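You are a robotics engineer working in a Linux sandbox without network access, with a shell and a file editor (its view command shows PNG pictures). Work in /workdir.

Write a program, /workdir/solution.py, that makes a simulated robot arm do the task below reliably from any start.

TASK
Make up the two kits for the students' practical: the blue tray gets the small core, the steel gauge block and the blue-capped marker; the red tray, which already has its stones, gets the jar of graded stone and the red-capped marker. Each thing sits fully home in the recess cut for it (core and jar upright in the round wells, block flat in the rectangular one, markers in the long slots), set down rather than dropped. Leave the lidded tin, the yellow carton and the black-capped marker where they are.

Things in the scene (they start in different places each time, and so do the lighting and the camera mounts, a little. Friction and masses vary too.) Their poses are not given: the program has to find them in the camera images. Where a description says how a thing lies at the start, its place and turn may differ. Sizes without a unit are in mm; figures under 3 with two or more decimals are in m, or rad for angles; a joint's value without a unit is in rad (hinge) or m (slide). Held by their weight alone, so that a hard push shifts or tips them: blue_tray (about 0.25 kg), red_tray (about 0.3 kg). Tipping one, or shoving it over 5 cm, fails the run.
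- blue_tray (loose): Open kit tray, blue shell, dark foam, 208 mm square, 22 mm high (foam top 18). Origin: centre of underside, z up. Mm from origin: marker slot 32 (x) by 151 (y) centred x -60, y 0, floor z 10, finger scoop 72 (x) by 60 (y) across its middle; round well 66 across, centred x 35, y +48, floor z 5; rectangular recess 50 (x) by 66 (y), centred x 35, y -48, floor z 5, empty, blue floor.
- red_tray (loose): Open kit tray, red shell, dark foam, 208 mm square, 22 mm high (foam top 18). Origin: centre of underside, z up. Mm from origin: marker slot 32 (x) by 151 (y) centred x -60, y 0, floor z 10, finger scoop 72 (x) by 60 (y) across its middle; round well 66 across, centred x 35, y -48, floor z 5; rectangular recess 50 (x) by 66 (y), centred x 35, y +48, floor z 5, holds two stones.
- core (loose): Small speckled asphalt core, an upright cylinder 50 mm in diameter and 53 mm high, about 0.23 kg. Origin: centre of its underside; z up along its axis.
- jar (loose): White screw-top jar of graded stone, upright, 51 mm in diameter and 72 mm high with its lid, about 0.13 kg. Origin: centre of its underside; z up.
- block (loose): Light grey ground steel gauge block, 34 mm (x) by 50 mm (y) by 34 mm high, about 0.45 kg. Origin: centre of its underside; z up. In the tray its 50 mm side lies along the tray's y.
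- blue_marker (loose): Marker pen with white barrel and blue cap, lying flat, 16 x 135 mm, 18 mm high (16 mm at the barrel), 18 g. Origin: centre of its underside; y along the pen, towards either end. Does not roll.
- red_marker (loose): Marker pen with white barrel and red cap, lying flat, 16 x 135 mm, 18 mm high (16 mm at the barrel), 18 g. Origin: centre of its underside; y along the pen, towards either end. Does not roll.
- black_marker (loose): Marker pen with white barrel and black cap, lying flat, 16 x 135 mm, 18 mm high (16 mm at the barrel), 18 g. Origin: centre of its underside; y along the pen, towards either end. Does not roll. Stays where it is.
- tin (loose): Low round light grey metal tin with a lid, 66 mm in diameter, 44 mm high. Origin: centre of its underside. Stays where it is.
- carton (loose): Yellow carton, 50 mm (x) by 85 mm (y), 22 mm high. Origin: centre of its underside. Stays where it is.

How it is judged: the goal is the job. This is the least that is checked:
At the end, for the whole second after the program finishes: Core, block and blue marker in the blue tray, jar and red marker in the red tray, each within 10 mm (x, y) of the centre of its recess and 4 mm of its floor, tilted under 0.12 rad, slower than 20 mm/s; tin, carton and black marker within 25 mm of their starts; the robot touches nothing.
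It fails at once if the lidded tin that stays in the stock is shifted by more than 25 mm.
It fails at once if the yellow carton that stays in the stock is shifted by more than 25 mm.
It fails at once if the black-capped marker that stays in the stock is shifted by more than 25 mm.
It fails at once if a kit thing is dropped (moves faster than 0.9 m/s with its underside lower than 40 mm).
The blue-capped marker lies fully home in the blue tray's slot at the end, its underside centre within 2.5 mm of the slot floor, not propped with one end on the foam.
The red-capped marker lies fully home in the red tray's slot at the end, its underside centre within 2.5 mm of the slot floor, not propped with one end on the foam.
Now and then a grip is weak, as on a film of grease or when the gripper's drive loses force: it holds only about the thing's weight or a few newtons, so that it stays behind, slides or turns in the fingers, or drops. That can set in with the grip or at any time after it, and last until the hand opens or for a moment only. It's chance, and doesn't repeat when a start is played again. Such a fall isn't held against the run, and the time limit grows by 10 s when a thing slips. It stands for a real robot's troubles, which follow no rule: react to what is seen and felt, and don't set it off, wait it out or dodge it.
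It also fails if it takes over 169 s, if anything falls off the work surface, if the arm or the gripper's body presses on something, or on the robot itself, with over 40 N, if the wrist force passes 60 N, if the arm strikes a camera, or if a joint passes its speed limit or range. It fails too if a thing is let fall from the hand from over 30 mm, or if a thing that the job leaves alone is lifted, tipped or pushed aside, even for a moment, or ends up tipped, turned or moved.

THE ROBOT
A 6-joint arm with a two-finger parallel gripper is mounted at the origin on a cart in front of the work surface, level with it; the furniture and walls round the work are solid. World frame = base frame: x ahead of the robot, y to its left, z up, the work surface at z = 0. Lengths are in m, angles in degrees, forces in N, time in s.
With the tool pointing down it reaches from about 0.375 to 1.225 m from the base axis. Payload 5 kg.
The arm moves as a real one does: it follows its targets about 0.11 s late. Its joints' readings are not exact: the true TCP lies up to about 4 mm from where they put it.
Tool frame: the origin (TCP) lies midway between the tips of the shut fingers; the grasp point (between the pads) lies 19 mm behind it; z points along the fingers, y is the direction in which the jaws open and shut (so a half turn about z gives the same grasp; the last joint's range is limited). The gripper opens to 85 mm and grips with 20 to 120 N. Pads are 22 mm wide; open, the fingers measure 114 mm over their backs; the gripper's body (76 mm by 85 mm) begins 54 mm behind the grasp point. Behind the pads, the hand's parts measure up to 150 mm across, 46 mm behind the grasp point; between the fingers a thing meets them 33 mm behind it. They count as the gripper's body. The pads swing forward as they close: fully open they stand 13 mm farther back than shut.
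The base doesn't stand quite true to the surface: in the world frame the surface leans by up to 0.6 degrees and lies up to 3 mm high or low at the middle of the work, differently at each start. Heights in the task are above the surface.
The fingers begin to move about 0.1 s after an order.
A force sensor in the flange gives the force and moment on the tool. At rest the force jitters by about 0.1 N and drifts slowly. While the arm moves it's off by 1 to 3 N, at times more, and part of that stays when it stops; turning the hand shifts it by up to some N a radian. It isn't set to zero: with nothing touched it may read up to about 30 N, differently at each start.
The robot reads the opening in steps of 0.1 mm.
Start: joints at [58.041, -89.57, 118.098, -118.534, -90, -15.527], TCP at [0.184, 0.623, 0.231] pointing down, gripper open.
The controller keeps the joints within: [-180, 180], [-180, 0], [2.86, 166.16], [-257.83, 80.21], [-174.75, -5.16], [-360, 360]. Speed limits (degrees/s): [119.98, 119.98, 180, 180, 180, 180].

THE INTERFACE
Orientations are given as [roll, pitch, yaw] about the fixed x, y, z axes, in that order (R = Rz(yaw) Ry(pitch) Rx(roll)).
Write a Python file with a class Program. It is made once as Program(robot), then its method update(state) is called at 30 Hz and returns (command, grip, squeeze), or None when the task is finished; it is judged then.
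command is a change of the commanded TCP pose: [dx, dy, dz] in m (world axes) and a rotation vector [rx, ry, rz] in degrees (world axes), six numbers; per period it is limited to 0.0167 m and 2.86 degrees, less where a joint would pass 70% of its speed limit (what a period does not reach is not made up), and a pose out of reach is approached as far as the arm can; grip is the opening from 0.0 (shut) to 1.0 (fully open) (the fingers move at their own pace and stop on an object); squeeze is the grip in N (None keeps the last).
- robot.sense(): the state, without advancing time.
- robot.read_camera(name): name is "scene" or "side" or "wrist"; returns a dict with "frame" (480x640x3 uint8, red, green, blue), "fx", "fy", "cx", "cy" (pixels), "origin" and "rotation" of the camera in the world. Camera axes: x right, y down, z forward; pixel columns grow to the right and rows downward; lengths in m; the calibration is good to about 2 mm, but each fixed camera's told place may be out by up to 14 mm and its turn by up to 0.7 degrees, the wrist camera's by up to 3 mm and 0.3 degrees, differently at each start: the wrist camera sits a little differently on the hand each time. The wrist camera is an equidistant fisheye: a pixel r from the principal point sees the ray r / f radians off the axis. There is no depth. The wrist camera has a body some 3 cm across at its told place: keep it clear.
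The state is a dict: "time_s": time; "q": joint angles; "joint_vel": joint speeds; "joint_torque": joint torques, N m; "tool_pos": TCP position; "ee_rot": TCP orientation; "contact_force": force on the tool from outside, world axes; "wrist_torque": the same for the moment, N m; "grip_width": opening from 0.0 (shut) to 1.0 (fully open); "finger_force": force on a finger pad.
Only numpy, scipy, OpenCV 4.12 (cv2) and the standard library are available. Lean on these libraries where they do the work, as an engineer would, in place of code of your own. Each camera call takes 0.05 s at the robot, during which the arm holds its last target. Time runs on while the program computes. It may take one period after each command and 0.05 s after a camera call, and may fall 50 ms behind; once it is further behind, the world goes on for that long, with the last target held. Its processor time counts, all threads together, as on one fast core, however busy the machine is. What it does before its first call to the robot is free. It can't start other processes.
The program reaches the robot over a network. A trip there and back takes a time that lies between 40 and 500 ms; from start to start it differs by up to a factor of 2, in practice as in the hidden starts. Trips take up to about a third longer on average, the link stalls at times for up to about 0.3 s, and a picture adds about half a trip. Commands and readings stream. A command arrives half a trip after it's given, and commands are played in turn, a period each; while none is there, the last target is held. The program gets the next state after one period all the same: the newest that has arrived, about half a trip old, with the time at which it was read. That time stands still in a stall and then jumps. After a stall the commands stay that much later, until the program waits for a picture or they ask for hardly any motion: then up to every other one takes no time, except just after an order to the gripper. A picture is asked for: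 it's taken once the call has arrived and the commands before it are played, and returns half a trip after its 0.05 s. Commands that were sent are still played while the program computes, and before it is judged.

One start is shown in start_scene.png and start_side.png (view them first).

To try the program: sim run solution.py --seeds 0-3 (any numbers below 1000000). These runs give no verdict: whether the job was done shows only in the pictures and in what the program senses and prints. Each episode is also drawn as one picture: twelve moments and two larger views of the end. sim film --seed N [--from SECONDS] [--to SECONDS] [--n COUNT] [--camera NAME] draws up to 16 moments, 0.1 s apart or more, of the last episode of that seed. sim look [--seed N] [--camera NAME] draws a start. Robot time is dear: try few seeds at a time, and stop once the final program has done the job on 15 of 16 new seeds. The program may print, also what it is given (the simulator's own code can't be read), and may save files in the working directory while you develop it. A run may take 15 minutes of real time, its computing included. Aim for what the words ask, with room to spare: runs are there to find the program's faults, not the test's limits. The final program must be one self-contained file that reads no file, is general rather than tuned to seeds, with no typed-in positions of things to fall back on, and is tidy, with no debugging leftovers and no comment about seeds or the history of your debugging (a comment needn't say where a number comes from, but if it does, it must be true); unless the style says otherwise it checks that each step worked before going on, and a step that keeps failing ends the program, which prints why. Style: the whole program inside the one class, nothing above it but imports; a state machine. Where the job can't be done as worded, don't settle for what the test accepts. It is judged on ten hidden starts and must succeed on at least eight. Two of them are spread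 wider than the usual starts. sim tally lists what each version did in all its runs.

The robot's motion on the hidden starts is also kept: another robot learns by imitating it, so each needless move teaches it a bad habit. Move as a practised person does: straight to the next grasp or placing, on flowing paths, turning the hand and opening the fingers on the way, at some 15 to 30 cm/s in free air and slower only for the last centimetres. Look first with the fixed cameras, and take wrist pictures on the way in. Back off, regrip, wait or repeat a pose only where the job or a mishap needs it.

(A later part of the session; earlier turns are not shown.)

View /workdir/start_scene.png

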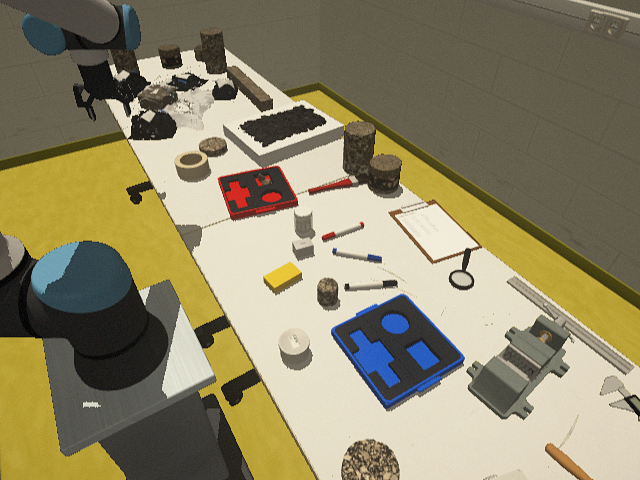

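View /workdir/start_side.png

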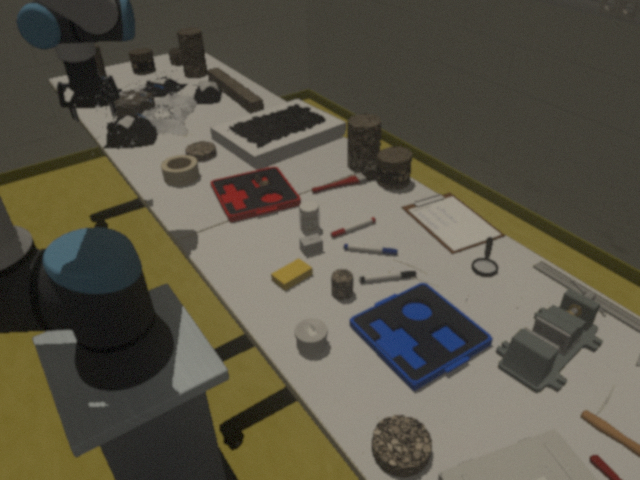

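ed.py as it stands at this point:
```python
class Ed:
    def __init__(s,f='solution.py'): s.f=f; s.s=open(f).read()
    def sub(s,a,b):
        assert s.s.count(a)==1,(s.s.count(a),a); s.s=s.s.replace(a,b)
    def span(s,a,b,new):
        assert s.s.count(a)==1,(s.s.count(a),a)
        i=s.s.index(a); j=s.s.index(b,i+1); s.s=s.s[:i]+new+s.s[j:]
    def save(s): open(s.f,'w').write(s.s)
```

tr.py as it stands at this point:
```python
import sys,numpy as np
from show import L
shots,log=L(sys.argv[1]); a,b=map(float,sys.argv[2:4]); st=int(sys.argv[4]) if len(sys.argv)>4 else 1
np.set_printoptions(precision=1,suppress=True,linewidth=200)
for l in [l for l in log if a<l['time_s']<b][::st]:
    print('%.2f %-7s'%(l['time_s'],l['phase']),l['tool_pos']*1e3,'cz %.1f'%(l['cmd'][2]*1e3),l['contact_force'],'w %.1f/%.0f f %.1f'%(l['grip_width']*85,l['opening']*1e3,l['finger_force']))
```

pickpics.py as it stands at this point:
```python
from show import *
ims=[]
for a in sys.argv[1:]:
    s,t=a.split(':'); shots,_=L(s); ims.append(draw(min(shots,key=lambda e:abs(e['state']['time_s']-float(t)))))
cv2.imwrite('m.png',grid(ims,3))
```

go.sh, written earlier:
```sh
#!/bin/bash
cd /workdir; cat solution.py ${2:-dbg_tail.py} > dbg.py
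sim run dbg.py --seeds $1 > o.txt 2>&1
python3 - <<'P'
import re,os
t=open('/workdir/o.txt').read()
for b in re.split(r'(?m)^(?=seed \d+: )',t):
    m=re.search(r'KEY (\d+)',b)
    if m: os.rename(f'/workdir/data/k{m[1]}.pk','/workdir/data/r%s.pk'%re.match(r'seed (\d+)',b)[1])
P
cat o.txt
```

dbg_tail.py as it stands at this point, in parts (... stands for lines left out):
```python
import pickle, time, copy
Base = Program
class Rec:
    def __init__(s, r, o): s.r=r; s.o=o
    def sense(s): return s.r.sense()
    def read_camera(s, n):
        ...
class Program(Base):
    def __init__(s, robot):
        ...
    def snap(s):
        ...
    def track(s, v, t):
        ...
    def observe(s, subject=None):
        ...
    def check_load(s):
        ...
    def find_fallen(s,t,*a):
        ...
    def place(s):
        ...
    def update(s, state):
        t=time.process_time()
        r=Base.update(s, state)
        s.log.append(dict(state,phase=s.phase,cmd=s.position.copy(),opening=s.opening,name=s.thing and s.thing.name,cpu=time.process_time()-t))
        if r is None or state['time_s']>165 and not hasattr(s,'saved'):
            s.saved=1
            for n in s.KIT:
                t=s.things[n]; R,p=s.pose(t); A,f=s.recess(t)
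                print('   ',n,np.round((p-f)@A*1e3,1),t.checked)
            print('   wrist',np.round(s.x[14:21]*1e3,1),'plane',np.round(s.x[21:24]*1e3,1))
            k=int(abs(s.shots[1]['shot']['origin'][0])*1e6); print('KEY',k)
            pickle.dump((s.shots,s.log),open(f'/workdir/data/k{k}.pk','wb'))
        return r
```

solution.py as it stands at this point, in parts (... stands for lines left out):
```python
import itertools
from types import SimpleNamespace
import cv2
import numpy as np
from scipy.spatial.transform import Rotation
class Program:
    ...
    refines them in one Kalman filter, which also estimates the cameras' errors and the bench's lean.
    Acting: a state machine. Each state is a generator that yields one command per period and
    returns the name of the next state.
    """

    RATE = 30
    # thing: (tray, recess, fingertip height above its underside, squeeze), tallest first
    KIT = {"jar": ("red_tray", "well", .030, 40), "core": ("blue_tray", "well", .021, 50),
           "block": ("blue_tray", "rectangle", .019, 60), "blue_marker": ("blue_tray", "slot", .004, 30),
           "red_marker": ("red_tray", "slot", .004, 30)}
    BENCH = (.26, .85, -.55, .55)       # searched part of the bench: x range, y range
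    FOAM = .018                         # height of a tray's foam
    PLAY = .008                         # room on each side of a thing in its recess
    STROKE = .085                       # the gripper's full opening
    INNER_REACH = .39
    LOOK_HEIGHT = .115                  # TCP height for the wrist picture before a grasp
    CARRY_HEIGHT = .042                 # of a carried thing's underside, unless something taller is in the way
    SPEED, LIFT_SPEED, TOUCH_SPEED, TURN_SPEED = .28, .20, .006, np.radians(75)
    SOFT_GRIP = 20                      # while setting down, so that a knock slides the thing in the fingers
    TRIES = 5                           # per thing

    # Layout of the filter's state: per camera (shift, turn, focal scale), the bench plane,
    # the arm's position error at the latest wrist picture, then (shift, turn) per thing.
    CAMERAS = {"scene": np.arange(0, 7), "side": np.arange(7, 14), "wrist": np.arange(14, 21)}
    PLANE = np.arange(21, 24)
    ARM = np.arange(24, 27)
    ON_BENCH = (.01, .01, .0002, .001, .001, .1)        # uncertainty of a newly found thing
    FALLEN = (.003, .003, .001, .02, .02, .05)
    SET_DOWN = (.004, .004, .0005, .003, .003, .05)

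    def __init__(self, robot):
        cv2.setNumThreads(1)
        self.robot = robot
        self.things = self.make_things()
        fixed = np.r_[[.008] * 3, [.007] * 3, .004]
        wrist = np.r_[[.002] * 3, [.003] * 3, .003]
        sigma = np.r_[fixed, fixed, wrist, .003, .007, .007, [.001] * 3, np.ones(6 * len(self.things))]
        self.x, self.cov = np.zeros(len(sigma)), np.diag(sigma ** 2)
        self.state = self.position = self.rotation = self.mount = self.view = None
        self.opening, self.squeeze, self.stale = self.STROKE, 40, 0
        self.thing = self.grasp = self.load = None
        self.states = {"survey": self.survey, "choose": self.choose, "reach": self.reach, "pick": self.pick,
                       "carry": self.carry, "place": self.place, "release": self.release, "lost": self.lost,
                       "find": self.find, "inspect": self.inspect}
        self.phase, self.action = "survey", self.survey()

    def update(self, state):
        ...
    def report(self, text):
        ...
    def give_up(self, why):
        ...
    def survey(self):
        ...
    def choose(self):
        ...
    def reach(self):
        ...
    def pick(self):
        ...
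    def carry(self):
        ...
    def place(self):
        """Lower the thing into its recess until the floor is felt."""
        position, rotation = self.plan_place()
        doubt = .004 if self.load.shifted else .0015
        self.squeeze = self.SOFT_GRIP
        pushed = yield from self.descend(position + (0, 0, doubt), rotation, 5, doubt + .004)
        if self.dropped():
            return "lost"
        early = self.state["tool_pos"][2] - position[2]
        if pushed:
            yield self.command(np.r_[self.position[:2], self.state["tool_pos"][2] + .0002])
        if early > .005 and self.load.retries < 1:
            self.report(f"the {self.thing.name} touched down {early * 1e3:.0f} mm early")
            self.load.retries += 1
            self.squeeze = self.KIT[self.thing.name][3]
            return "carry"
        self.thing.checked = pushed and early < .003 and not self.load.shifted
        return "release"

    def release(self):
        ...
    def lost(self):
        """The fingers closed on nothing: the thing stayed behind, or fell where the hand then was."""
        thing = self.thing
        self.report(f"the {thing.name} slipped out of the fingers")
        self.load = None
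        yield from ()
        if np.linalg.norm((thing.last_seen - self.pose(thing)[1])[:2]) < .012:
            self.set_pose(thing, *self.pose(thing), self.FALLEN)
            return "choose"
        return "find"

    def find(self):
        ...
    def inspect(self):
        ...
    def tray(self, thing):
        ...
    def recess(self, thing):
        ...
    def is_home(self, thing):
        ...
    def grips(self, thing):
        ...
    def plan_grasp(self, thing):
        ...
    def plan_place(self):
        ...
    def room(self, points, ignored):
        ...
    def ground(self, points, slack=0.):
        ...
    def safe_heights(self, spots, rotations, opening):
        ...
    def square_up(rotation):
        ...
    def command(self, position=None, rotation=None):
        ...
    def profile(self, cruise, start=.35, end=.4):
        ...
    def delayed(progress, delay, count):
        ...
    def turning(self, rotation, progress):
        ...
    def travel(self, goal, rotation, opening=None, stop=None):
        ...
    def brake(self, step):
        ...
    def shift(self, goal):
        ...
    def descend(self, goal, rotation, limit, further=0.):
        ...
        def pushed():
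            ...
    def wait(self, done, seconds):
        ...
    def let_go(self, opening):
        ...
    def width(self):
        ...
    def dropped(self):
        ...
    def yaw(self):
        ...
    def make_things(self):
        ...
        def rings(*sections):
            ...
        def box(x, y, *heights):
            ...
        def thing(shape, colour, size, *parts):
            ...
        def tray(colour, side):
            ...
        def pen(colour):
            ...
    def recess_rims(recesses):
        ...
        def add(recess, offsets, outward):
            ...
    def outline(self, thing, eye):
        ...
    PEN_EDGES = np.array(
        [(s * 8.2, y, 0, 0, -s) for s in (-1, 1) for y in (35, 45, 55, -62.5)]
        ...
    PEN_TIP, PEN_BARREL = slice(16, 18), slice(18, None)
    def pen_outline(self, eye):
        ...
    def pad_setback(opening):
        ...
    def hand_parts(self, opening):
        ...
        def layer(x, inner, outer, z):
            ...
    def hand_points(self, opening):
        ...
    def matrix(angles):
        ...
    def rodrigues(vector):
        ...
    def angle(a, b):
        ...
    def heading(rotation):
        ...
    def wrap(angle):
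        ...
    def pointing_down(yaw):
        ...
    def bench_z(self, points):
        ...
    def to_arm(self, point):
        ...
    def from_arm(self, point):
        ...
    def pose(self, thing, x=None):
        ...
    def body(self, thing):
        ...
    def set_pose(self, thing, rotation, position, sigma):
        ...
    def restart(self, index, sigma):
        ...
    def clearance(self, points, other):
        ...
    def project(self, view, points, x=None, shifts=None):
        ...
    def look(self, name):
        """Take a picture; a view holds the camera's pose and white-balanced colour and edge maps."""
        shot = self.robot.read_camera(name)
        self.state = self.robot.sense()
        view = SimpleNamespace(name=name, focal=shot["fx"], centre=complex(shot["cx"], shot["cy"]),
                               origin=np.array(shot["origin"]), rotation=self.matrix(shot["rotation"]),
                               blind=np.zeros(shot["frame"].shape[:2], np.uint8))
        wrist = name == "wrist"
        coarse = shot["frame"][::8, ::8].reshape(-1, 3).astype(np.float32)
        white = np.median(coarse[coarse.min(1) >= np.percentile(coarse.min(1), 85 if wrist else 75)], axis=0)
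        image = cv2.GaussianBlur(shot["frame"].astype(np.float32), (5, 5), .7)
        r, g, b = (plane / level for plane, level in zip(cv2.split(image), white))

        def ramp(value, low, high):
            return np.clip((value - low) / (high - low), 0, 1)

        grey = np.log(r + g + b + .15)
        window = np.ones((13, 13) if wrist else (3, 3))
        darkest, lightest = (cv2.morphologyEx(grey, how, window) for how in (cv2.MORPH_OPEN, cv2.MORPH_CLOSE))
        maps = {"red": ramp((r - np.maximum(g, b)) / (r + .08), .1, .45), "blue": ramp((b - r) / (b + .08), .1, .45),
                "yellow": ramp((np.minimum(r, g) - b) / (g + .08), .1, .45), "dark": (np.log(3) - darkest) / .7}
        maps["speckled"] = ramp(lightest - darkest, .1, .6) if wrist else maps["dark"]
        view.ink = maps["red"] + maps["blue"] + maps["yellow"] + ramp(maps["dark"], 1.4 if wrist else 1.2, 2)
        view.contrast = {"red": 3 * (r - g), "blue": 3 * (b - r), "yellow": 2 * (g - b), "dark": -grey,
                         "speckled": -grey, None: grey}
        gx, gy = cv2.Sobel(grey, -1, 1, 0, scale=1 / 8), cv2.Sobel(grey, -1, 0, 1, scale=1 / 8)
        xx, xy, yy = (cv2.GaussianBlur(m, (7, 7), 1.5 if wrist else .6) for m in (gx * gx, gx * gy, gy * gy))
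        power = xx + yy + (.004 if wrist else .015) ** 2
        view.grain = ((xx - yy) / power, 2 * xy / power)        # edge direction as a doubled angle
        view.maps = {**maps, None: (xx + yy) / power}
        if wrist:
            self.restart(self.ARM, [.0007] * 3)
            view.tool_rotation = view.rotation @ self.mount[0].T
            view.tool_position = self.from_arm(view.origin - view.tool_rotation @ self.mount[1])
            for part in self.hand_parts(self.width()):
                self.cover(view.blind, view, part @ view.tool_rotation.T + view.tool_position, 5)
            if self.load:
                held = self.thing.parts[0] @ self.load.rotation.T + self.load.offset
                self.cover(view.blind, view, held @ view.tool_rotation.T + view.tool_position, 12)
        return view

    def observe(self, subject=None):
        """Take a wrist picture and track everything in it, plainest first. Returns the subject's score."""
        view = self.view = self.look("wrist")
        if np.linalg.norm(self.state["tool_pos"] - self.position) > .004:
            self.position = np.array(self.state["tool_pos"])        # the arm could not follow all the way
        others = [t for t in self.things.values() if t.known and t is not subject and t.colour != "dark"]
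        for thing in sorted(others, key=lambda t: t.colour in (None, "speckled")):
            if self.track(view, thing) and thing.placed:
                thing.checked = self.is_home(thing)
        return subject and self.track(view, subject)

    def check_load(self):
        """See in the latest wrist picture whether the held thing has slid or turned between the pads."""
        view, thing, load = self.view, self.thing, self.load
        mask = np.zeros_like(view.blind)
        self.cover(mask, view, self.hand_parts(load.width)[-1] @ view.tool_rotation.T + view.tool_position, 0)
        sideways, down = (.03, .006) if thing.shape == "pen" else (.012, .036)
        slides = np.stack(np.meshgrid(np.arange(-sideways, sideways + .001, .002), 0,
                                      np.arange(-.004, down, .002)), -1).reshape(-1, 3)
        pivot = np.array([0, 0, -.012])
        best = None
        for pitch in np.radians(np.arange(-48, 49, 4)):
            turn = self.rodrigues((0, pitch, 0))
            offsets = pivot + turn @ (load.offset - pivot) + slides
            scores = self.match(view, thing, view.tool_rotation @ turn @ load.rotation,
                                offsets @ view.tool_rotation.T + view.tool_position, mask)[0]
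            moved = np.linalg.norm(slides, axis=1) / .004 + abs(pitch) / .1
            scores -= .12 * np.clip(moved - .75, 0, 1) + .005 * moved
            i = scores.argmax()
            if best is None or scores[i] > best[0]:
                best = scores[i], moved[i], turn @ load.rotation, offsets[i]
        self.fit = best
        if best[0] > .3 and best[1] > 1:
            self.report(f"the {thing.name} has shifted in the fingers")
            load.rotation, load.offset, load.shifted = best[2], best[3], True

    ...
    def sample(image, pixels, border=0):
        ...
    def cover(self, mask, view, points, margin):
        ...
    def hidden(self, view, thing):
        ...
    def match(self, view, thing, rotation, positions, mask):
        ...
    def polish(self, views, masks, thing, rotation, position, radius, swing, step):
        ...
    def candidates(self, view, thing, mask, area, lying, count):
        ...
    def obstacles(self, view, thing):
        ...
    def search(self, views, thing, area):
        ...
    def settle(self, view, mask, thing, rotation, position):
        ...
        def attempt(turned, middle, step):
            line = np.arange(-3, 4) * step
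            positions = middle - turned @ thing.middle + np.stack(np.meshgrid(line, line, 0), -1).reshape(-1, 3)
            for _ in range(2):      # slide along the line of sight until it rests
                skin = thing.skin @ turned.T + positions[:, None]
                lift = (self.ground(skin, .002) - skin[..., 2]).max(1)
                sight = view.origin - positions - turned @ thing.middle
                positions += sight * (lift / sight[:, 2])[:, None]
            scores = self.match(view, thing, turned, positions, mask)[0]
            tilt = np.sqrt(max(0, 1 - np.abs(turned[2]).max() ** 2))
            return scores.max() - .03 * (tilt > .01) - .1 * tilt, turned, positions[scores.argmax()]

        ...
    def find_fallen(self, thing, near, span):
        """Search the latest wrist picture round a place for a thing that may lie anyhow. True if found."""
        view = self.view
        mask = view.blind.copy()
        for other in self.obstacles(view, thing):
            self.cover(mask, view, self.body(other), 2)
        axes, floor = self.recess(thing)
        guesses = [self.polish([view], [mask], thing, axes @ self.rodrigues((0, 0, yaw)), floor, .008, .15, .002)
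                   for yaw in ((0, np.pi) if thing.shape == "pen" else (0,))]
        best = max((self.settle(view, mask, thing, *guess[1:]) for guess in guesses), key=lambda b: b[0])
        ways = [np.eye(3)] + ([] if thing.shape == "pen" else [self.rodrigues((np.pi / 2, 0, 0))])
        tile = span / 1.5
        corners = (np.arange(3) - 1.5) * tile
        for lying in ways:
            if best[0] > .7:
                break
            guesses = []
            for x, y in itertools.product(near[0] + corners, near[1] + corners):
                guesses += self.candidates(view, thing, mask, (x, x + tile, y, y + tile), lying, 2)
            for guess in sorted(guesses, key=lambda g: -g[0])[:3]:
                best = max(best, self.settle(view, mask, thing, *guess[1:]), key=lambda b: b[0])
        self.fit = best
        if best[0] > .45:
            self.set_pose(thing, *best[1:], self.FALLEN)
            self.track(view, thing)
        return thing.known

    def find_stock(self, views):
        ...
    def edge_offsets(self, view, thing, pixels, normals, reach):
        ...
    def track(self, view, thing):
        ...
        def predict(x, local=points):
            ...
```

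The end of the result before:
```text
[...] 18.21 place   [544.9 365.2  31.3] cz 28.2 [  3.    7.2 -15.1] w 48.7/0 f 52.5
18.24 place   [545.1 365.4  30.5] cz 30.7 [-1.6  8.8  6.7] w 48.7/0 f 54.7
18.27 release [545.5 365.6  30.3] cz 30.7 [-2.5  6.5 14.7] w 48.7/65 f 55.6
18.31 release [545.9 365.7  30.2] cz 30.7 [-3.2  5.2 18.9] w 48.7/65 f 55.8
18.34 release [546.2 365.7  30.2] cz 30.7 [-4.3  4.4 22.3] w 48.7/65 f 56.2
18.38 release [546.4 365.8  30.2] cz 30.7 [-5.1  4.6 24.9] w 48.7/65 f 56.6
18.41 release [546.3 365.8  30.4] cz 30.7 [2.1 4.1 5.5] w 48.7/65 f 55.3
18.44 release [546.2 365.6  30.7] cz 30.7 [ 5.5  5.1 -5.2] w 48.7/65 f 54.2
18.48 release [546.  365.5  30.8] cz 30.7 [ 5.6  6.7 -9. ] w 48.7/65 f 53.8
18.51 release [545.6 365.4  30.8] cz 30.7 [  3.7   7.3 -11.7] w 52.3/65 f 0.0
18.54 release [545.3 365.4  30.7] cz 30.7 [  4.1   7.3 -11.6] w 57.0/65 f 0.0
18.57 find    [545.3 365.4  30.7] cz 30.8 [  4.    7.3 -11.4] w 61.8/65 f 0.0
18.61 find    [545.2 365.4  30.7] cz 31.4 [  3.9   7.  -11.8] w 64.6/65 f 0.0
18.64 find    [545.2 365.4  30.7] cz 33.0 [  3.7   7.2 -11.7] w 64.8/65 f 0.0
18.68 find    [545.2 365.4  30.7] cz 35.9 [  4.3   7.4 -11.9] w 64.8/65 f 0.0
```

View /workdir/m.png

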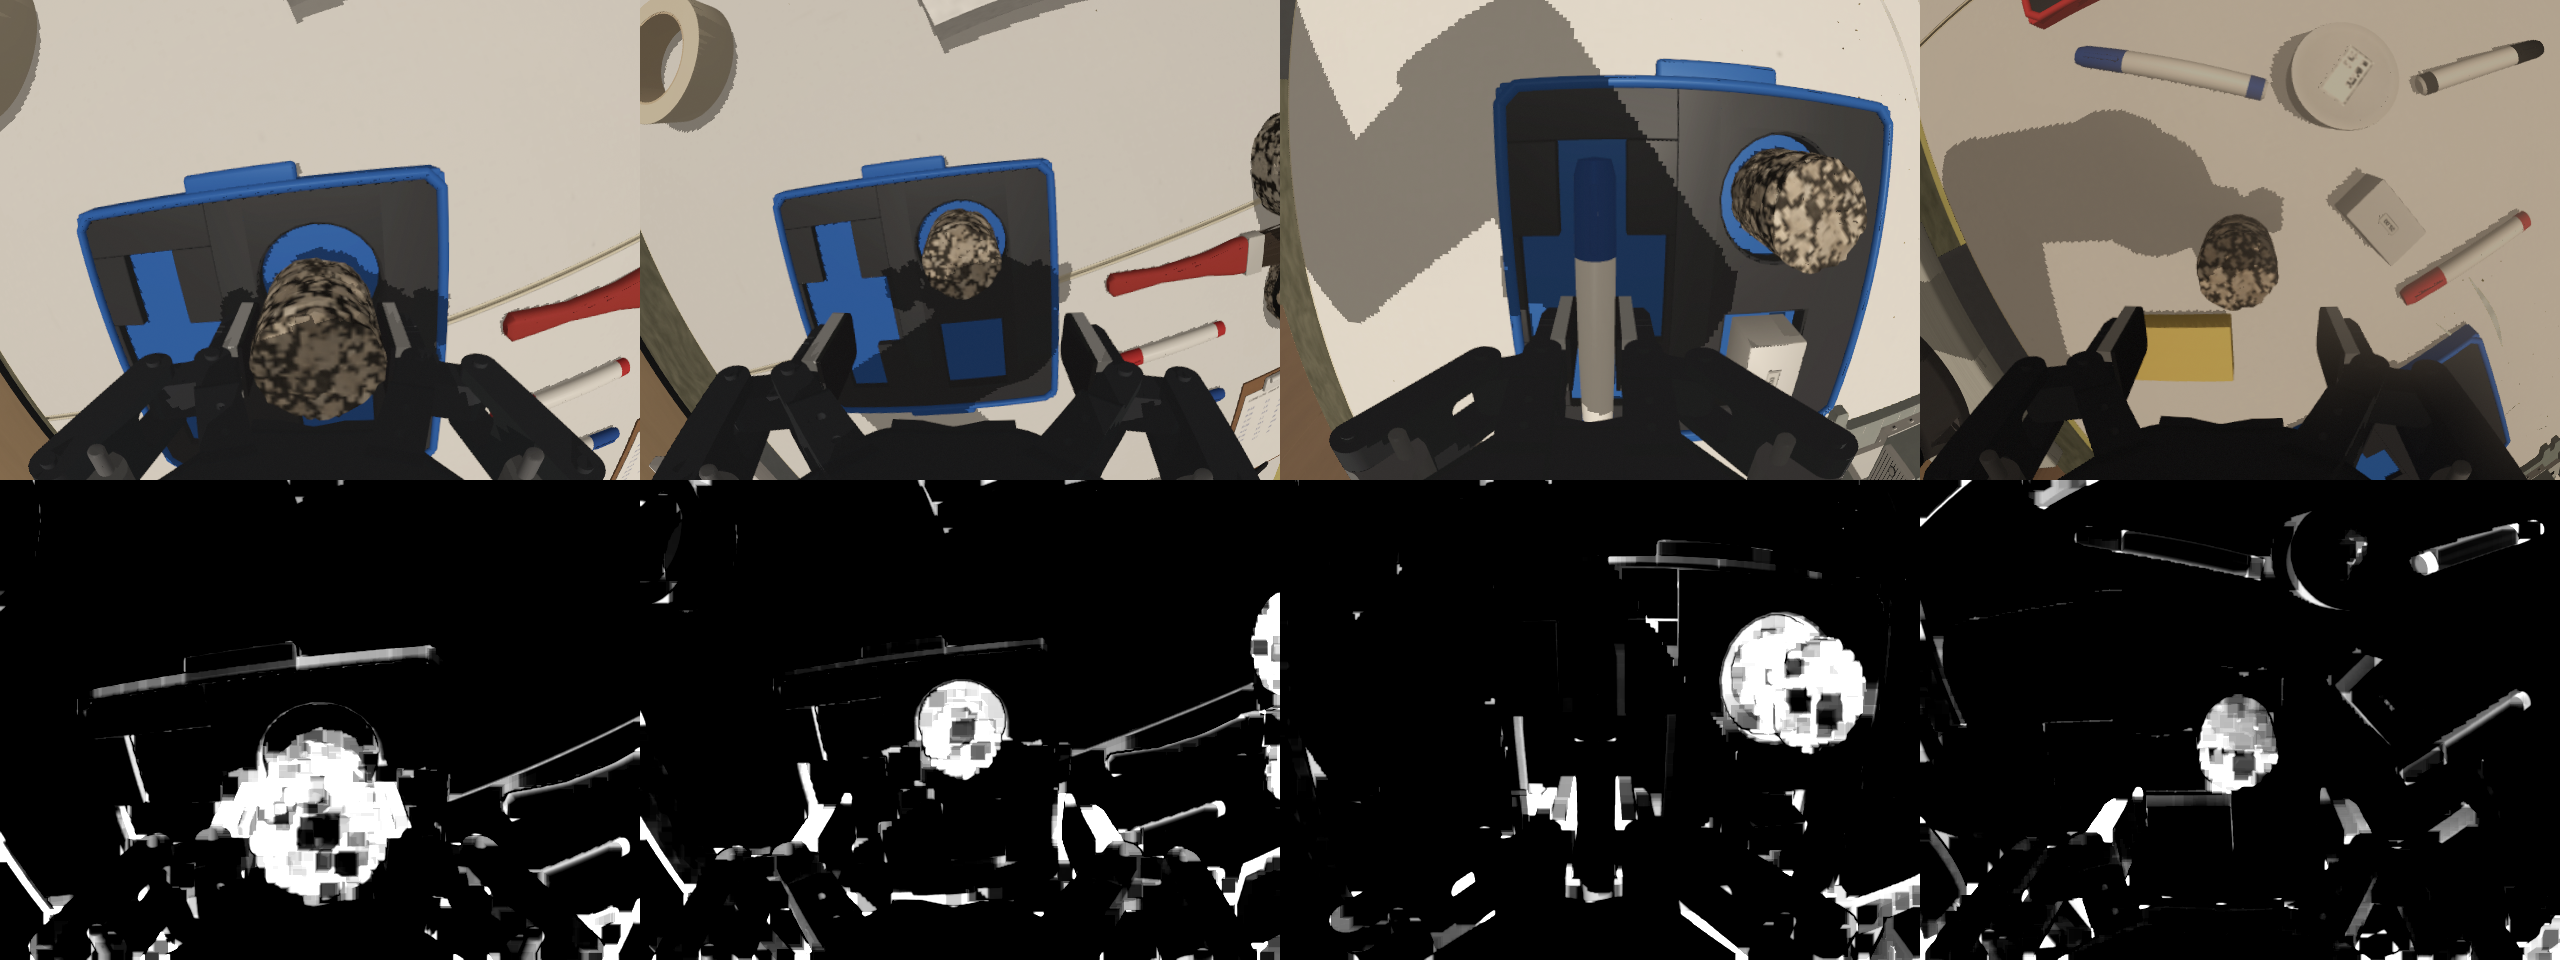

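```bash
cd /workdir; python3 - <<'E'
from ed import Ed
e=Ed()
e.sub('.030, 40), "core": ("blue_tray", "well", .021, 50)','.030, 25), "core": ("blue_tray", "well", .021, 30)')
e.sub('.019, 60), "blue_marker": ("blue_tray", "slot", .004, 30)','.019, 35), "blue_marker": ("blue_tray", "slot", .004, 20)')
e.sub('"slot", .004, 30)}','"slot", .004, 20)}')
e.span("    SOFT_GRIP","    TRIES","")
e.sub("        self.squeeze = self.SOFT_GRIP\n","")
e.sub("            self.squeeze = self.KIT[self.thing.name][3]\n","")
e.sub("[.002] * 3, [.003] * 3, .003]","[.002] * 3, [.004] * 3, .003]")
e.sub('''        darkest, lightest = (cv2.morphologyEx(grey, how, window) for how in (cv2.MORPH_OPEN, cv2.MORPH_CLOSE))
''','''        colourless = np.log(np.minimum(np.minimum(r, g), b) + .05)
        darkest, lightest = (cv2.morphologyEx(colourless, how, window) for how in (cv2.MORPH_OPEN, cv2.MORPH_CLOSE))
''')
e.sub('''"dark": (np.log(3) - darkest) / .7}
        maps["speckled"] = ramp(lightest - darkest, .1, .6) if wrist else maps["dark"]
''','''}
        plain = ramp(maps["red"] + maps["blue"] + maps["yellow"], 1, 0)
        maps["dark"] = -darkest / .7 * plain
        maps["speckled"] = ramp(lightest - darkest, .1, .6) * plain if wrist else maps["dark"]
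''')
e.sub('''.1, .45), }''','''.1, .45)}''')
e.sub('''view.ink = maps["red"] + maps["blue"] + maps["yellow"] + ramp(''','''view.ink = 1 - plain + ramp(''')
e.sub('''            self.set_pose(thing, *self.pose(thing), self.FALLEN)
''','''            self.set_pose(thing, *self.pose(thing), self.SET_DOWN)
''')
e.sub("SET_DOWN = (.004, .004, .0005, .003, .003, .05)","SET_DOWN = (.004, .004, .0002, .002, .002, .05)")
e.sub("    FALLEN = (.003, .003, .001, .02, .02, .05)\n","")
e.sub("self.set_pose(thing, *best[1:], self.FALLEN)","self.set_pose(thing, *best[1:], self.SET_DOWN)")
e.sub('''            tilt = np.sqrt(max(0, 1 - np.abs(turned[2]).max() ** 2))
            return scores.max() - .03 * (tilt > .01) - .1 * tilt, turned, positions[scores.argmax()]
''','''            lean = turned[:, np.abs(turned[2]).argmax()][:2]
            if np.linalg.norm(lean) > .005:     # a tilted thing needs a support on either side of its middle
                skin = thing.skin @ turned.T + positions[:, None]
                touching = skin[..., 2] - self.ground(skin, -.002) < .05 * np.linalg.norm(lean) * thing.size[1] / .2
                side = ((thing.skin - thing.middle) @ turned.T)[:, :2] @ lean > 0
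                scores -= .03 + .15 * ~((touching & side).any(1) & (touching & ~side).any(1))
            return scores.max(), turned, positions[scores.argmax()]
''')
e.sub("< .05 * np.linalg.norm(lean) * thing.size[1] / .2","< .012 * np.linalg.norm(lean)")
e.sub('''            if self.track(view, thing) and thing.placed:
                thing.checked = self.is_home(thing)
''','''            score = self.track(view, thing)
            if thing.placed and score is not None:
                thing.checked = score > 0 and self.is_home(thing)
''')
e.sub("if best[0] > .3 and best[1] > 1:","if best[0] > 3 and best[1] > 1:")
e.save()
e=Ed('dbg_tail.py')
e.sub("        if r is None or","""        if s.load and s.phase in('carry','place') and state['finger_force']<.6*s.squeeze and not getattr(s.load,'said',0): s.load.said=1; s.report('  WEAK %.1f'%state['finger_force'])
        if r is None or""")
e.save()
E
time ./go.sh 4-11 | grep -v " see "
```

```text
seed 4: ran (42.64 s, 0.73 s of it while the program computed)
  peaks (forces smoothed over 0.04 s; joint_speed as a share of its limit): {'wrist_N': 41.86, 'joint_speed': 0.58}
  printed:
       7.3 s    load 0.29 moved 7.1 [16.6  0.  14.5]
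       8.7 s    early -1.8
       9.0 s  the jar is set down
      13.8 s    load 0.18 moved 0.7 [-2.  0. -2.]
      14.9 s    early 0.5
      15.2 s  the core is set down
      20.2 s    load 0.92 moved 0.7 [-1.9  0.  -0.1]
      21.4 s    early -0.8
      21.7 s  the block is set down
      28.0 s    load 0.75 moved 0.7 [-2.  0.  2.]
      29.2 s    early -1.2
      29.4 s  the blue_marker is set down
      33.1 s  the grip on the red_marker is 21 mm wide
      38.5 s    load 0.56 moved 4.6 [10.4  0.  -4.6]
      39.8 s    early -1.7
      40.1 s  the red_marker is set down
      41.2 s  both kits are made up
        jar [-4.7  1.7 -0.1] True
        core [-3.1  1.2  0. ] True
        block [ 0.4 -0.6 -0.1] True
        blue_marker [ 0.1 -0.3 -0.1] True
        red_marker [-2.8  1.  -0. ] True
       wrist [ 1.   1.7  1.2  2.7 -5.1 10.2 -1.5] plane [ 0.5 -9.2 -0.5]
    KEY 96314
seed 5: ran (39.62 s, 1.49 s of it while the program computed)
  peaks (forces smoothed over 0.04 s; joint_speed as a share of its limit): {'wrist_N': 28.86, 'joint_speed': 0.36}
  printed:
       7.4 s    load 0.54 moved 0.5 [2. 0. 0.]
       8.7 s    early -1.1
       9.0 s  the jar is set down
      14.2 s    load 0.30 moved 3.0 [ 1.9  0.  -2.3]
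      15.3 s    early 0.1
      15.6 s  the core is set down
      20.6 s    load 0.83 moved 0.7 [-2.  0.  2.]
      21.7 s    early -0.2
      22.0 s  the block is set down
      28.1 s    load 0.71 moved 0.7 [-2.  0.  2.]
      29.2 s    early -1.0
      29.5 s  the blue_marker is set down
      35.5 s    load 0.49 moved 3.5 [ 6.4  0.  -2.6]
      36.8 s    early -1.4
      37.1 s  the red_marker is set down
      38.2 s  both kits are made up
        jar [-0.7  2.5 -0. ] True
        core [ 0.   0.4 -0. ] True
        block [0.6 1.1 0. ] True
        blue_marker [ 0.2  0.5 -0. ] True
        red_marker [ 2.6  0.9 -0. ] True
       wrist [-0.2  2.3  0.5  0.7 -6.3  4.   0.4] plane [-1.7 -2.9  9.5]
    KEY 91609
seed 6: ran (41.17 s, 0.98 s of it while the program computed)
  peaks (forces smoothed over 0.04 s; joint_speed as a share of its limit): {'wrist_N': 28.16, 'joint_speed': 0.55}
  printed:
       8.0 s    load 0.73 moved 0.5 [2. 0. 0.]
       9.6 s    early -3.1
       9.9 s  the jar is set down
      15.9 s    load 0.45 moved 0.7 [2. 0. 2.]
      16.8 s    early 1.3
      17.1 s  the core is set down
      22.7 s    load 0.75 moved 2.3 [-7.9  0.  -2.1]
      23.8 s    early 0.2
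      24.1 s  the block is set down
      29.7 s    load 0.47 moved 4.9 [ 9.5  0.  -5. ]
      31.0 s    early -1.1
      31.2 s  the blue_marker is set down
      37.1 s    load 0.83 moved 0.5 [-2.  0.  0.]
      38.3 s    early -1.2
      38.6 s  the red_marker is set down
      39.7 s  both kits are made up
        jar [ 5.2  4.9 -0.1] True
        core [-0.2 -0.1 -0.1] True
        block [-6.8  0.2 -0. ] True
        blue_marker [ 0.2  0.4 -0. ] True
        red_marker [-2.9 -1.4 -0. ] True
       wrist [-0.1  0.4  1.7  3.9 -2.   7.7 -1. ] plane [ 3.4 -7.   0.1]
    KEY 106422
seed 7: ran (40.62 s, 1.35 s of it while the program computed)
  peaks (forces smoothed over 0.04 s; joint_speed as a share of its limit): {'wrist_N': 32.3, 'joint_speed': 0.33}
  printed:
       7.3 s    load 0.38 moved 4.6 [17.3  0.   3.6]
       8.6 s    early -0.9
       8.9 s  the jar is set down
      14.3 s    load 0.29 moved 0.5 [ 0.  0. -2.]
      15.5 s    early -0.6
      15.8 s  the core is set down
      21.9 s    load 0.85 moved 0.7 [-2.  0.  2.]
      23.0 s    early 0.0
      23.3 s  the block is set down
      29.3 s    load 0.56 moved 3.9 [ 9.3  0.  -4.3]
      30.6 s    early -1.5
      30.9 s  the blue_marker is set down
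      36.4 s    load 0.82 moved 0.5 [-2.  0.  0.]
      37.8 s    early -1.7
      38.0 s  the red_marker is set down
      39.1 s  both kits are made up
        jar [-2.4 -0.4 -0. ] True
        core [-4.1  1.   0.1] True
        block [0.6 0.1 0. ] True
        blue_marker [ 0.3 -0.3 -0. ] True
        red_marker [-0.7 -0.  -0. ] True
       wrist [ 0.9  0.3  1.4  1.2 -5.8  8.1 -0.7] plane [1.7 1.2 8.7]
    KEY 60852
seed 8: ran (37.48 s, 0.95 s of it while the program computed)
  peaks (forces smoothed over 0.04 s; joint_speed as a share of its limit): {'wrist_N': 24.96, 'joint_speed': 0.31}
  printed:
       6.7 s    load 0.55 moved 0.5 [ 0.  0. -2.]
       7.9 s    early -0.5
       8.1 s  the jar is set down
      13.1 s    load 0.29 moved 0.5 [0. 0. 2.]
      14.2 s    early -0.5
      14.5 s  the core is set down
      19.3 s    load 0.94 moved 0.5 [0. 0. 2.]
      20.2 s    early 0.5
      20.4 s  the block is set down
      26.2 s    load 0.81 moved 0.5 [-2.  0.  0.]
      27.3 s    early -0.2
      27.5 s  the blue_marker is set down
      33.7 s    load 0.79 moved 0.7 [-2.  0.  2.]
      34.8 s    early -1.1
      35.1 s  the red_marker is set down
      36.1 s  both kits are made up
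        jar [ 1.  -1.8 -0. ] True
        core [ 2.4  1.5 -0. ] True
        block [ 1.3  0.4 -0. ] True
        blue_marker [ 0.  0. -0.] True
        red_marker [0.9 0.3 0. ] True
       wrist [ 1.2  0.1  0.8  2.3 -2.7  4.9  0. ] plane [ 0.3 -2.9  0.9]
    KEY 73398
seed 9: stopped at 23.58 s: the force at the wrist passed 60 N (23.58 s, 0.85 s of it while the program computed)
  peaks (forces smoothed over 0.04 s; joint_speed as a share of its limit): {'wrist_N': 60.81, 'joint_speed': 0.34}
  printed:
       8.1 s    load 0.47 moved 3.7 [14.7  0.   1.9]
       9.5 s    early -2.1
       9.8 s  the jar is set down
      15.4 s    load 0.28 moved 0.5 [-2.  0.  0.]
      16.6 s    early -0.6
      16.9 s  the core is set down
      22.9 s    load 0.74 moved 1.1 [2. 0. 4.]
      23.5 s    early 4.6
seed 10: ran (39.87 s, 0.94 s of it while the program computed)
  peaks (forces smoothed over 0.04 s; joint_speed as a share of its limit): {'wrist_N': 31.97, 'joint_speed': 0.52}
  printed:
       8.3 s    load 0.51 moved 9.3 [28.6  0.  -4.8]
       9.7 s    early -1.9
      10.0 s  the jar is set down
      15.4 s    load 0.58 moved 0.5 [0. 0. 2.]
      16.4 s    early 0.4
      16.7 s  the core is set down
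      21.3 s    load 0.87 moved 0.5 [-2.  0.  0.]
      22.4 s    early -0.8
      22.7 s  the block is set down
      28.2 s    load 0.79 moved 0.7 [-2.  0. -2.]
      29.4 s    early -0.7
      29.7 s  the blue_marker is set down
      35.8 s    load 0.54 moved 1.4 [ 2.2  0.  -0.2]
      37.0 s    early -1.7
      37.3 s  the red_marker is set down
      38.4 s  both kits are made up
        jar [ 0.3  4.3 -0.1] True
        core [-1.4  0.2 -0.1] True
        block [ 0.6  0.5 -0. ] True
        blue_marker [ 0.2  0.4 -0. ] True
        red_marker [-0.5  0.5 -0. ] True
       wrist [ 2.4 -1.8 -0.3  4.3 -4.   8.4 -1.6] plane [ 0.2 -8.7  5.2]
    KEY 73059
seed 11: ran (46.71 s, 0.72 s of it while the program computed)
  peaks (forces smoothed over 0.04 s; joint_speed as a share of its limit): {'wrist_N': 23.63, 'joint_speed': 0.48}
  printed:
       6.3 s    WEAK 7.8
       6.9 s  the jar slipped out of the fingers
      11.3 s    load 0.44 moved 9.3 [ 8.6  0.  24.5]
      12.4 s    early -0.7
      12.7 s  the jar is set down
      18.6 s    load 0.39 moved 0.7 [-2.1  0.  -0.1]
      19.6 s    early 0.3
      19.9 s  the core is set down
      26.5 s    load 0.88 moved 0.7 [2. 0. 2.]
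      27.6 s    early -0.4
      27.9 s  the block is set down
      32.2 s    WEAK 8.8
      34.7 s    load 0.85 moved 0.5 [-2.  0. -0.]
      36.3 s    early -3.2
      36.5 s  the blue_marker is set down
      42.8 s    load 0.77 moved 0.7 [-2.  0. -2.]
      43.9 s    early -0.5
      44.1 s  the red_marker is set down
      45.2 s  both kits are made up
        jar [-4.   0.1 -0. ] True
        core [-5.7  1.9 -0. ] True
        block [4.7 0.5 0. ] True
        blue_marker [ 0.1 -0.1 -0. ] True
        red_marker [0.3 0.9 0. ] True
       wrist [-0.5 -0.7 -1.   2.4 -4.4  6.9 -0.7] plane [-1.8  5.8 -4.1]
    KEY 63327
seed 4 drawn, picture: /workdir/pics/film_30_4.png
seed 5 drawn, picture: /workdir/pics/film_30_5.png
seed 6 drawn, picture: /workdir/pics/film_30_6.png
seed 7 drawn, picture: /workdir/pics/film_30_7.png
seed 8 drawn, picture: /workdir/pics/film_30_8.png
seed 9 drawn, picture: /workdir/pics/film_30_9.png
seed 10 drawn, picture: /workdir/pics/film_30_10.png
seed 11 drawn, picture: /workdir/pics/film_30_11.png
8 run

real	3m23.045s
user	0m0.076s
sys	0m0.017s
```

```bash
cd /workdir; grep -A26 "^seed 6:" o.txt | grep see;  grep -A16 "^seed 9:" o.txt | grep see; grep -A28 "^seed 4:" o.txt | grep see|tail -4; python3 tr.py 4 32.3 33.4; echo; python3 tr.py 11 31.8 33.5 2;  python3 pickpics.py 6:4 6:8 6:19 6:22.7 6:29.7 6:39.7 4:31.5 4:34 11:11.3; sim film --seed 9 --from 18 --to 23.6 --n 12 --camera wrist
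```

View /workdir/m.png

```text
seed 6: ran (41.17 s, 0.98 s of it while the program computed)
       4.5 s    see carton:0.00/0.0 blue_m:1.02/13.1 red_ma:1.05/4.3 tin:0.85/4.0 block:0.90/2.2 jar:0.78/1.1
       8.0 s    see red_tr:0.94/2.0
      11.8 s    see carton:1.00/1.1 block:0.86/0.5 core:0.70/0.6
      15.9 s    see blue_t:0.79/3.0
      19.3 s    see carton:1.05/0.3 blue_m:0.89/0.1 red_ma:0.97/0.2 tin:0.65/0.6 block:0.83/0.1
      22.7 s    see red_ma:0.90/5.6 core:0.70/5.6 tin:0.85/1.0 blue_t:0.95/1.3
      26.0 s    see red_ma:0.99/0.2 tin:0.86/0.0 block:0.93/7.6 blue_m:0.99/0.3
      29.7 s    see core:0.72/0.2 blue_t:0.99/0.3
      33.0 s    see blue_t:0.96/0.1 core:0.69/0.0 block:0.94/0.5 red_ma:0.99/0.1
      37.1 s    see red_tr:0.95/0.9
seed 9: stopped at 23.58 s: the force at the wrist passed 60 N (23.58 s, 0.85 s of it while the program computed)
       5.2 s    see blue_m:0.83/10.2 block:0.92/1.9 jar:0.85/1.0
       8.1 s    see red_tr:0.80/0.8
      11.8 s    see carton:0.82/1.6 red_ma:0.91/2.7 tin:0.90/1.2 block:1.02/0.8 core:0.46/1.3
      15.4 s    see blue_t:0.86/1.8
      19.4 s    see carton:0.68/2.2 blue_m:0.89/0.8 tin:0.89/0.3 block:0.87/0.4
      22.9 s    see core:0.50/5.7 blue_t:0.99/0.6
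      28.0 s    see core:0.63/0.2 blue_t:0.94/0.1
      31.6 s    see carton:1.00/0.3 red_ma:0.98/0.2
      34.5 s    see carton:1.01/0.2 red_ma:0.95/0.1
      38.5 s    see red_tr:0.87/0.4
32.33 pick    [689.5 -22.2  49.9] cz 15.5 [-6.6 -1.4 -2.9] w 38.0/38 f 0.0
32.37 pick    [689.6 -22.2  44.2] cz 12.6 [-7.3 -1.8 -2.1] w 38.0/38 f 0.0
32.40 pick    [689.5 -22.2  38.7] cz 10.1 [-7.3 -1.  -2.8] w 38.0/38 f 0.0
32.43 pick    [689.4 -22.2  33.5] cz 8.1 [-8.1 -1.6 -2.7] w 38.0/38 f 0.0
32.47 pick    [689.4 -22.2  28.8] cz 6.5 [-8.3 -1.3 -3.3] w 38.0/38 f 0.0
32.50 pick    [689.3 -22.2  24.5] cz 5.2 [-8.5 -2.  -3.4] w 38.0/38 f 0.0
32.53 pick    [689.3 -22.2  20.6] cz 4.3 [-8.9 -1.7 -3.1] w 38.0/38 f 0.0
32.57 pick    [689.3 -22.2  17.1] cz 3.7 [-8.2 -1.7 -3.2] w 38.0/38 f 0.0
32.60 pick    [689.3 -22.2  14. ] cz 3.3 [-9.  -1.6 -2.3] w 38.0/38 f 0.0
32.63 pick    [689.3 -22.2  11.4] cz 3.1 [-8.4 -0.9 -2.6] w 38.0/38 f 0.0
32.67 pick    [689.2 -22.2   9.2] cz 3.1 [-7.6 -1.4 -3.1] w 38.0/38 f 0.0
32.70 pick    [689.2 -22.2   7.4] cz 3.1 [-7.5 -1.5 -1.9] w 38.0/38 f 0.0
32.73 pick    [689.3 -22.2   6.1] cz 3.1 [-7.5 -1.2 -2.5] w 38.0/38 f 0.0
32.77 pick    [689.3 -22.2   5. ] cz 3.1 [-7.7 -1.2 -2.4] w 38.0/38 f 0.0
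32.80 pick    [689.3 -22.2   4.2] cz 3.1 [-8.1 -1.  -2.4] w 38.0/0 f 0.0
32.83 pick    [689.3 -22.2   3.7] cz 3.1 [-8.1 -1.4 -2.5] w 38.0/0 f 0.0
32.87 pick    [689.3 -22.2   3.4] cz 3.1 [-8.7 -1.3 -2.6] w 38.0/0 f 0.0
32.90 pick    [689.3 -22.2   3.2] cz 3.1 [-8.8 -1.6 -2.5] w 38.0/0 f 0.0
32.93 pick    [689.4 -22.2   3.1] cz 3.1 [-8.4 -1.7 -2.3] w 38.0/0 f 0.0
32.97 pick    [689.4 -22.2   3.1] cz 3.1 [-8.4 -1.4 -2.2] w 38.0/0 f 0.0
33.00 pick    [689.4 -22.2   3.1] cz 3.1 [-8.5 -1.7 -2.2] w 38.0/0 f 0.0
33.03 pick    [689.4 -22.2   3.1] cz 3.1 [-8.2 -1.  -2.4] w 35.6/0 f 0.0
33.07 pick    [689.4 -22.2   3.1] cz 3.1 [-8.2 -1.5 -2.4] w 30.9/0 f 0.0
33.10 pick    [689.5 -22.2   3.1] cz 3.1 [-8.4 -1.6 -2.4] w 26.0/0 f 0.0
33.13 pick    [689.3 -22.2   3.1] cz 3.1 [-24.6  -2.2  22.2] w 21.2/38 f 12.4
33.17 pick    [689.3 -22.3   3.2] cz 3.1 [-21.1  -2.1  17.1] w 16.3/38 f 10.8
33.20 pick    [689.3 -22.4   3.3] cz 3.1 [-16.8  -2.3  12.3] w 15.9/38 f 26.3
33.23 pick    [689.4 -22.3   3.4] cz 3.1 [-17.1  -2.5  11.7] w 15.9/38 f 25.8
33.27 pick    [689.3 -22.4   3.3] cz 3.1 [-17.5  -2.5  11.3] w 15.9/38 f 25.6
33.30 pick    [689.3 -22.3   3.4] cz 3.1 [-17.1  -2.3  11.7] w 15.9/38 f 25.6
33.33 pick    [689.3 -22.4   3.3] cz 3.1 [-17.4  -2.3  11.5] w 15.9/38 f 25.6
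33.37 pick    [689.4 -22.3   3.3] cz 3.1 [-6.3 -0.9 -1.3] w 18.3/38 f 0.7

31.82 pick    [ 645.4 -113.3    3. ] cz 3.0 [-5.8  5.7 -3.9] w 30.9/0 f 0.0
31.89 pick    [ 645.4 -113.3    2.9] cz 3.0 [-5.8  5.7 -4.1] w 21.1/0 f 0.0
31.96 carry   [ 645.6 -113.3    3.1] cz 3.1 [-6.   5.7 -4.3] w 15.7/0 f 22.9
32.02 carry   [ 645.5 -113.3    3.1] cz 5.2 [-5.8  5.9 -2.9] w 15.7/0 f 23.1
32.09 carry   [ 645.5 -113.3    3.1] cz 12.0 [-6.1  5.8 -2.9] w 15.7/0 f 23.1
32.16 carry   [ 645.4 -113.3    3.1] cz 23.0 [-5.8  5.8 -4.7] w 16.1/0 f 8.8
32.23 carry   [ 645.3 -113.2    4.2] cz 35.2 [-6.7  5.8 -4.7] w 16.3/0 f 4.1
32.29 carry   [ 645.  -113.1    8.4] cz 46.0 [-7.4  5.9 -5.8] w 16.3/0 f 3.5
32.36 carry   [ 644.6 -112.3   16.7] cz 53.2 [-5.4  4.7 -5.5] w 16.3/0 f 3.5
32.42 carry   [ 642.8 -109.2   27.6] cz 56.4 [-5.6  3.8 -5.3] w 16.3/0 f 3.5
32.49 carry   [ 638.6 -102.4   38.7] cz 56.9 [-5.3  4.2 -4.3] w 16.3/0 f 3.5
32.56 carry   [632.1 -91.6  47.9] cz 56.9 [-6.1  4.4 -4.7] w 16.3/0 f 3.5
32.62 carry   [623.5 -77.8  53.6] cz 56.9 [-6.1  4.7 -3.8] w 16.3/0 f 3.5
32.69 carry   [613.9 -62.5  56.1] cz 56.9 [-6.7  5.5 -4.8] w 16.3/0 f 3.5
32.76 carry   [604.  -47.   56.8] cz 56.9 [-6.7  6.5 -4.7] w 16.3/0 f 3.5
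32.83 carry   [594.  -31.2  56.9] cz 56.9 [-6.   5.9 -5.1] w 16.3/0 f 3.5
32.89 carry   [584.1 -15.6  56.9] cz 56.9 [-6.1  6.  -3.9] w 16.3/0 f 3.5
32.96 carry   [574.2   0.1  56.9] cz 56.9 [-5.8  5.8 -5.1] w 16.3/0 f 3.5
33.02 carry   [564.3  15.8  56.9] cz 56.9 [-7.   5.1 -4. ] w 16.3/0 f 3.5
33.09 carry   [554.4  31.5  56.9] cz 56.9 [-7.2  5.2 -5. ] w 16.3/0 f 3.5
33.16 carry   [544.5  47.1  56.8] cz 56.9 [-5.5  6.6 -4.4] w 16.3/0 f 3.5
33.23 carry   [534.7  62.8  56.9] cz 56.9 [-5.7  5.8 -4.1] w 16.3/0 f 3.5
33.29 carry   [524.8  78.5  56.9] cz 56.9 [-5.1  5.6 -5.1] w 16.3/0 f 3.5
33.36 carry   [514.9  94.1  56.9] cz 56.9 [-6.4  6.5 -3.7] w 16.3/0 f 3.5
33.42 carry   [505.  109.8  56.9] cz 56.9 [-5.6  6.3 -4. ] w 16.3/0 f 3.5
33.49 carry   [495.1 125.5  56.9] cz 56.9 [-5.8  7.1 -5. ] w 16.3/0 f 3.5
picture: /workdir/pics/part_0_9.png
```

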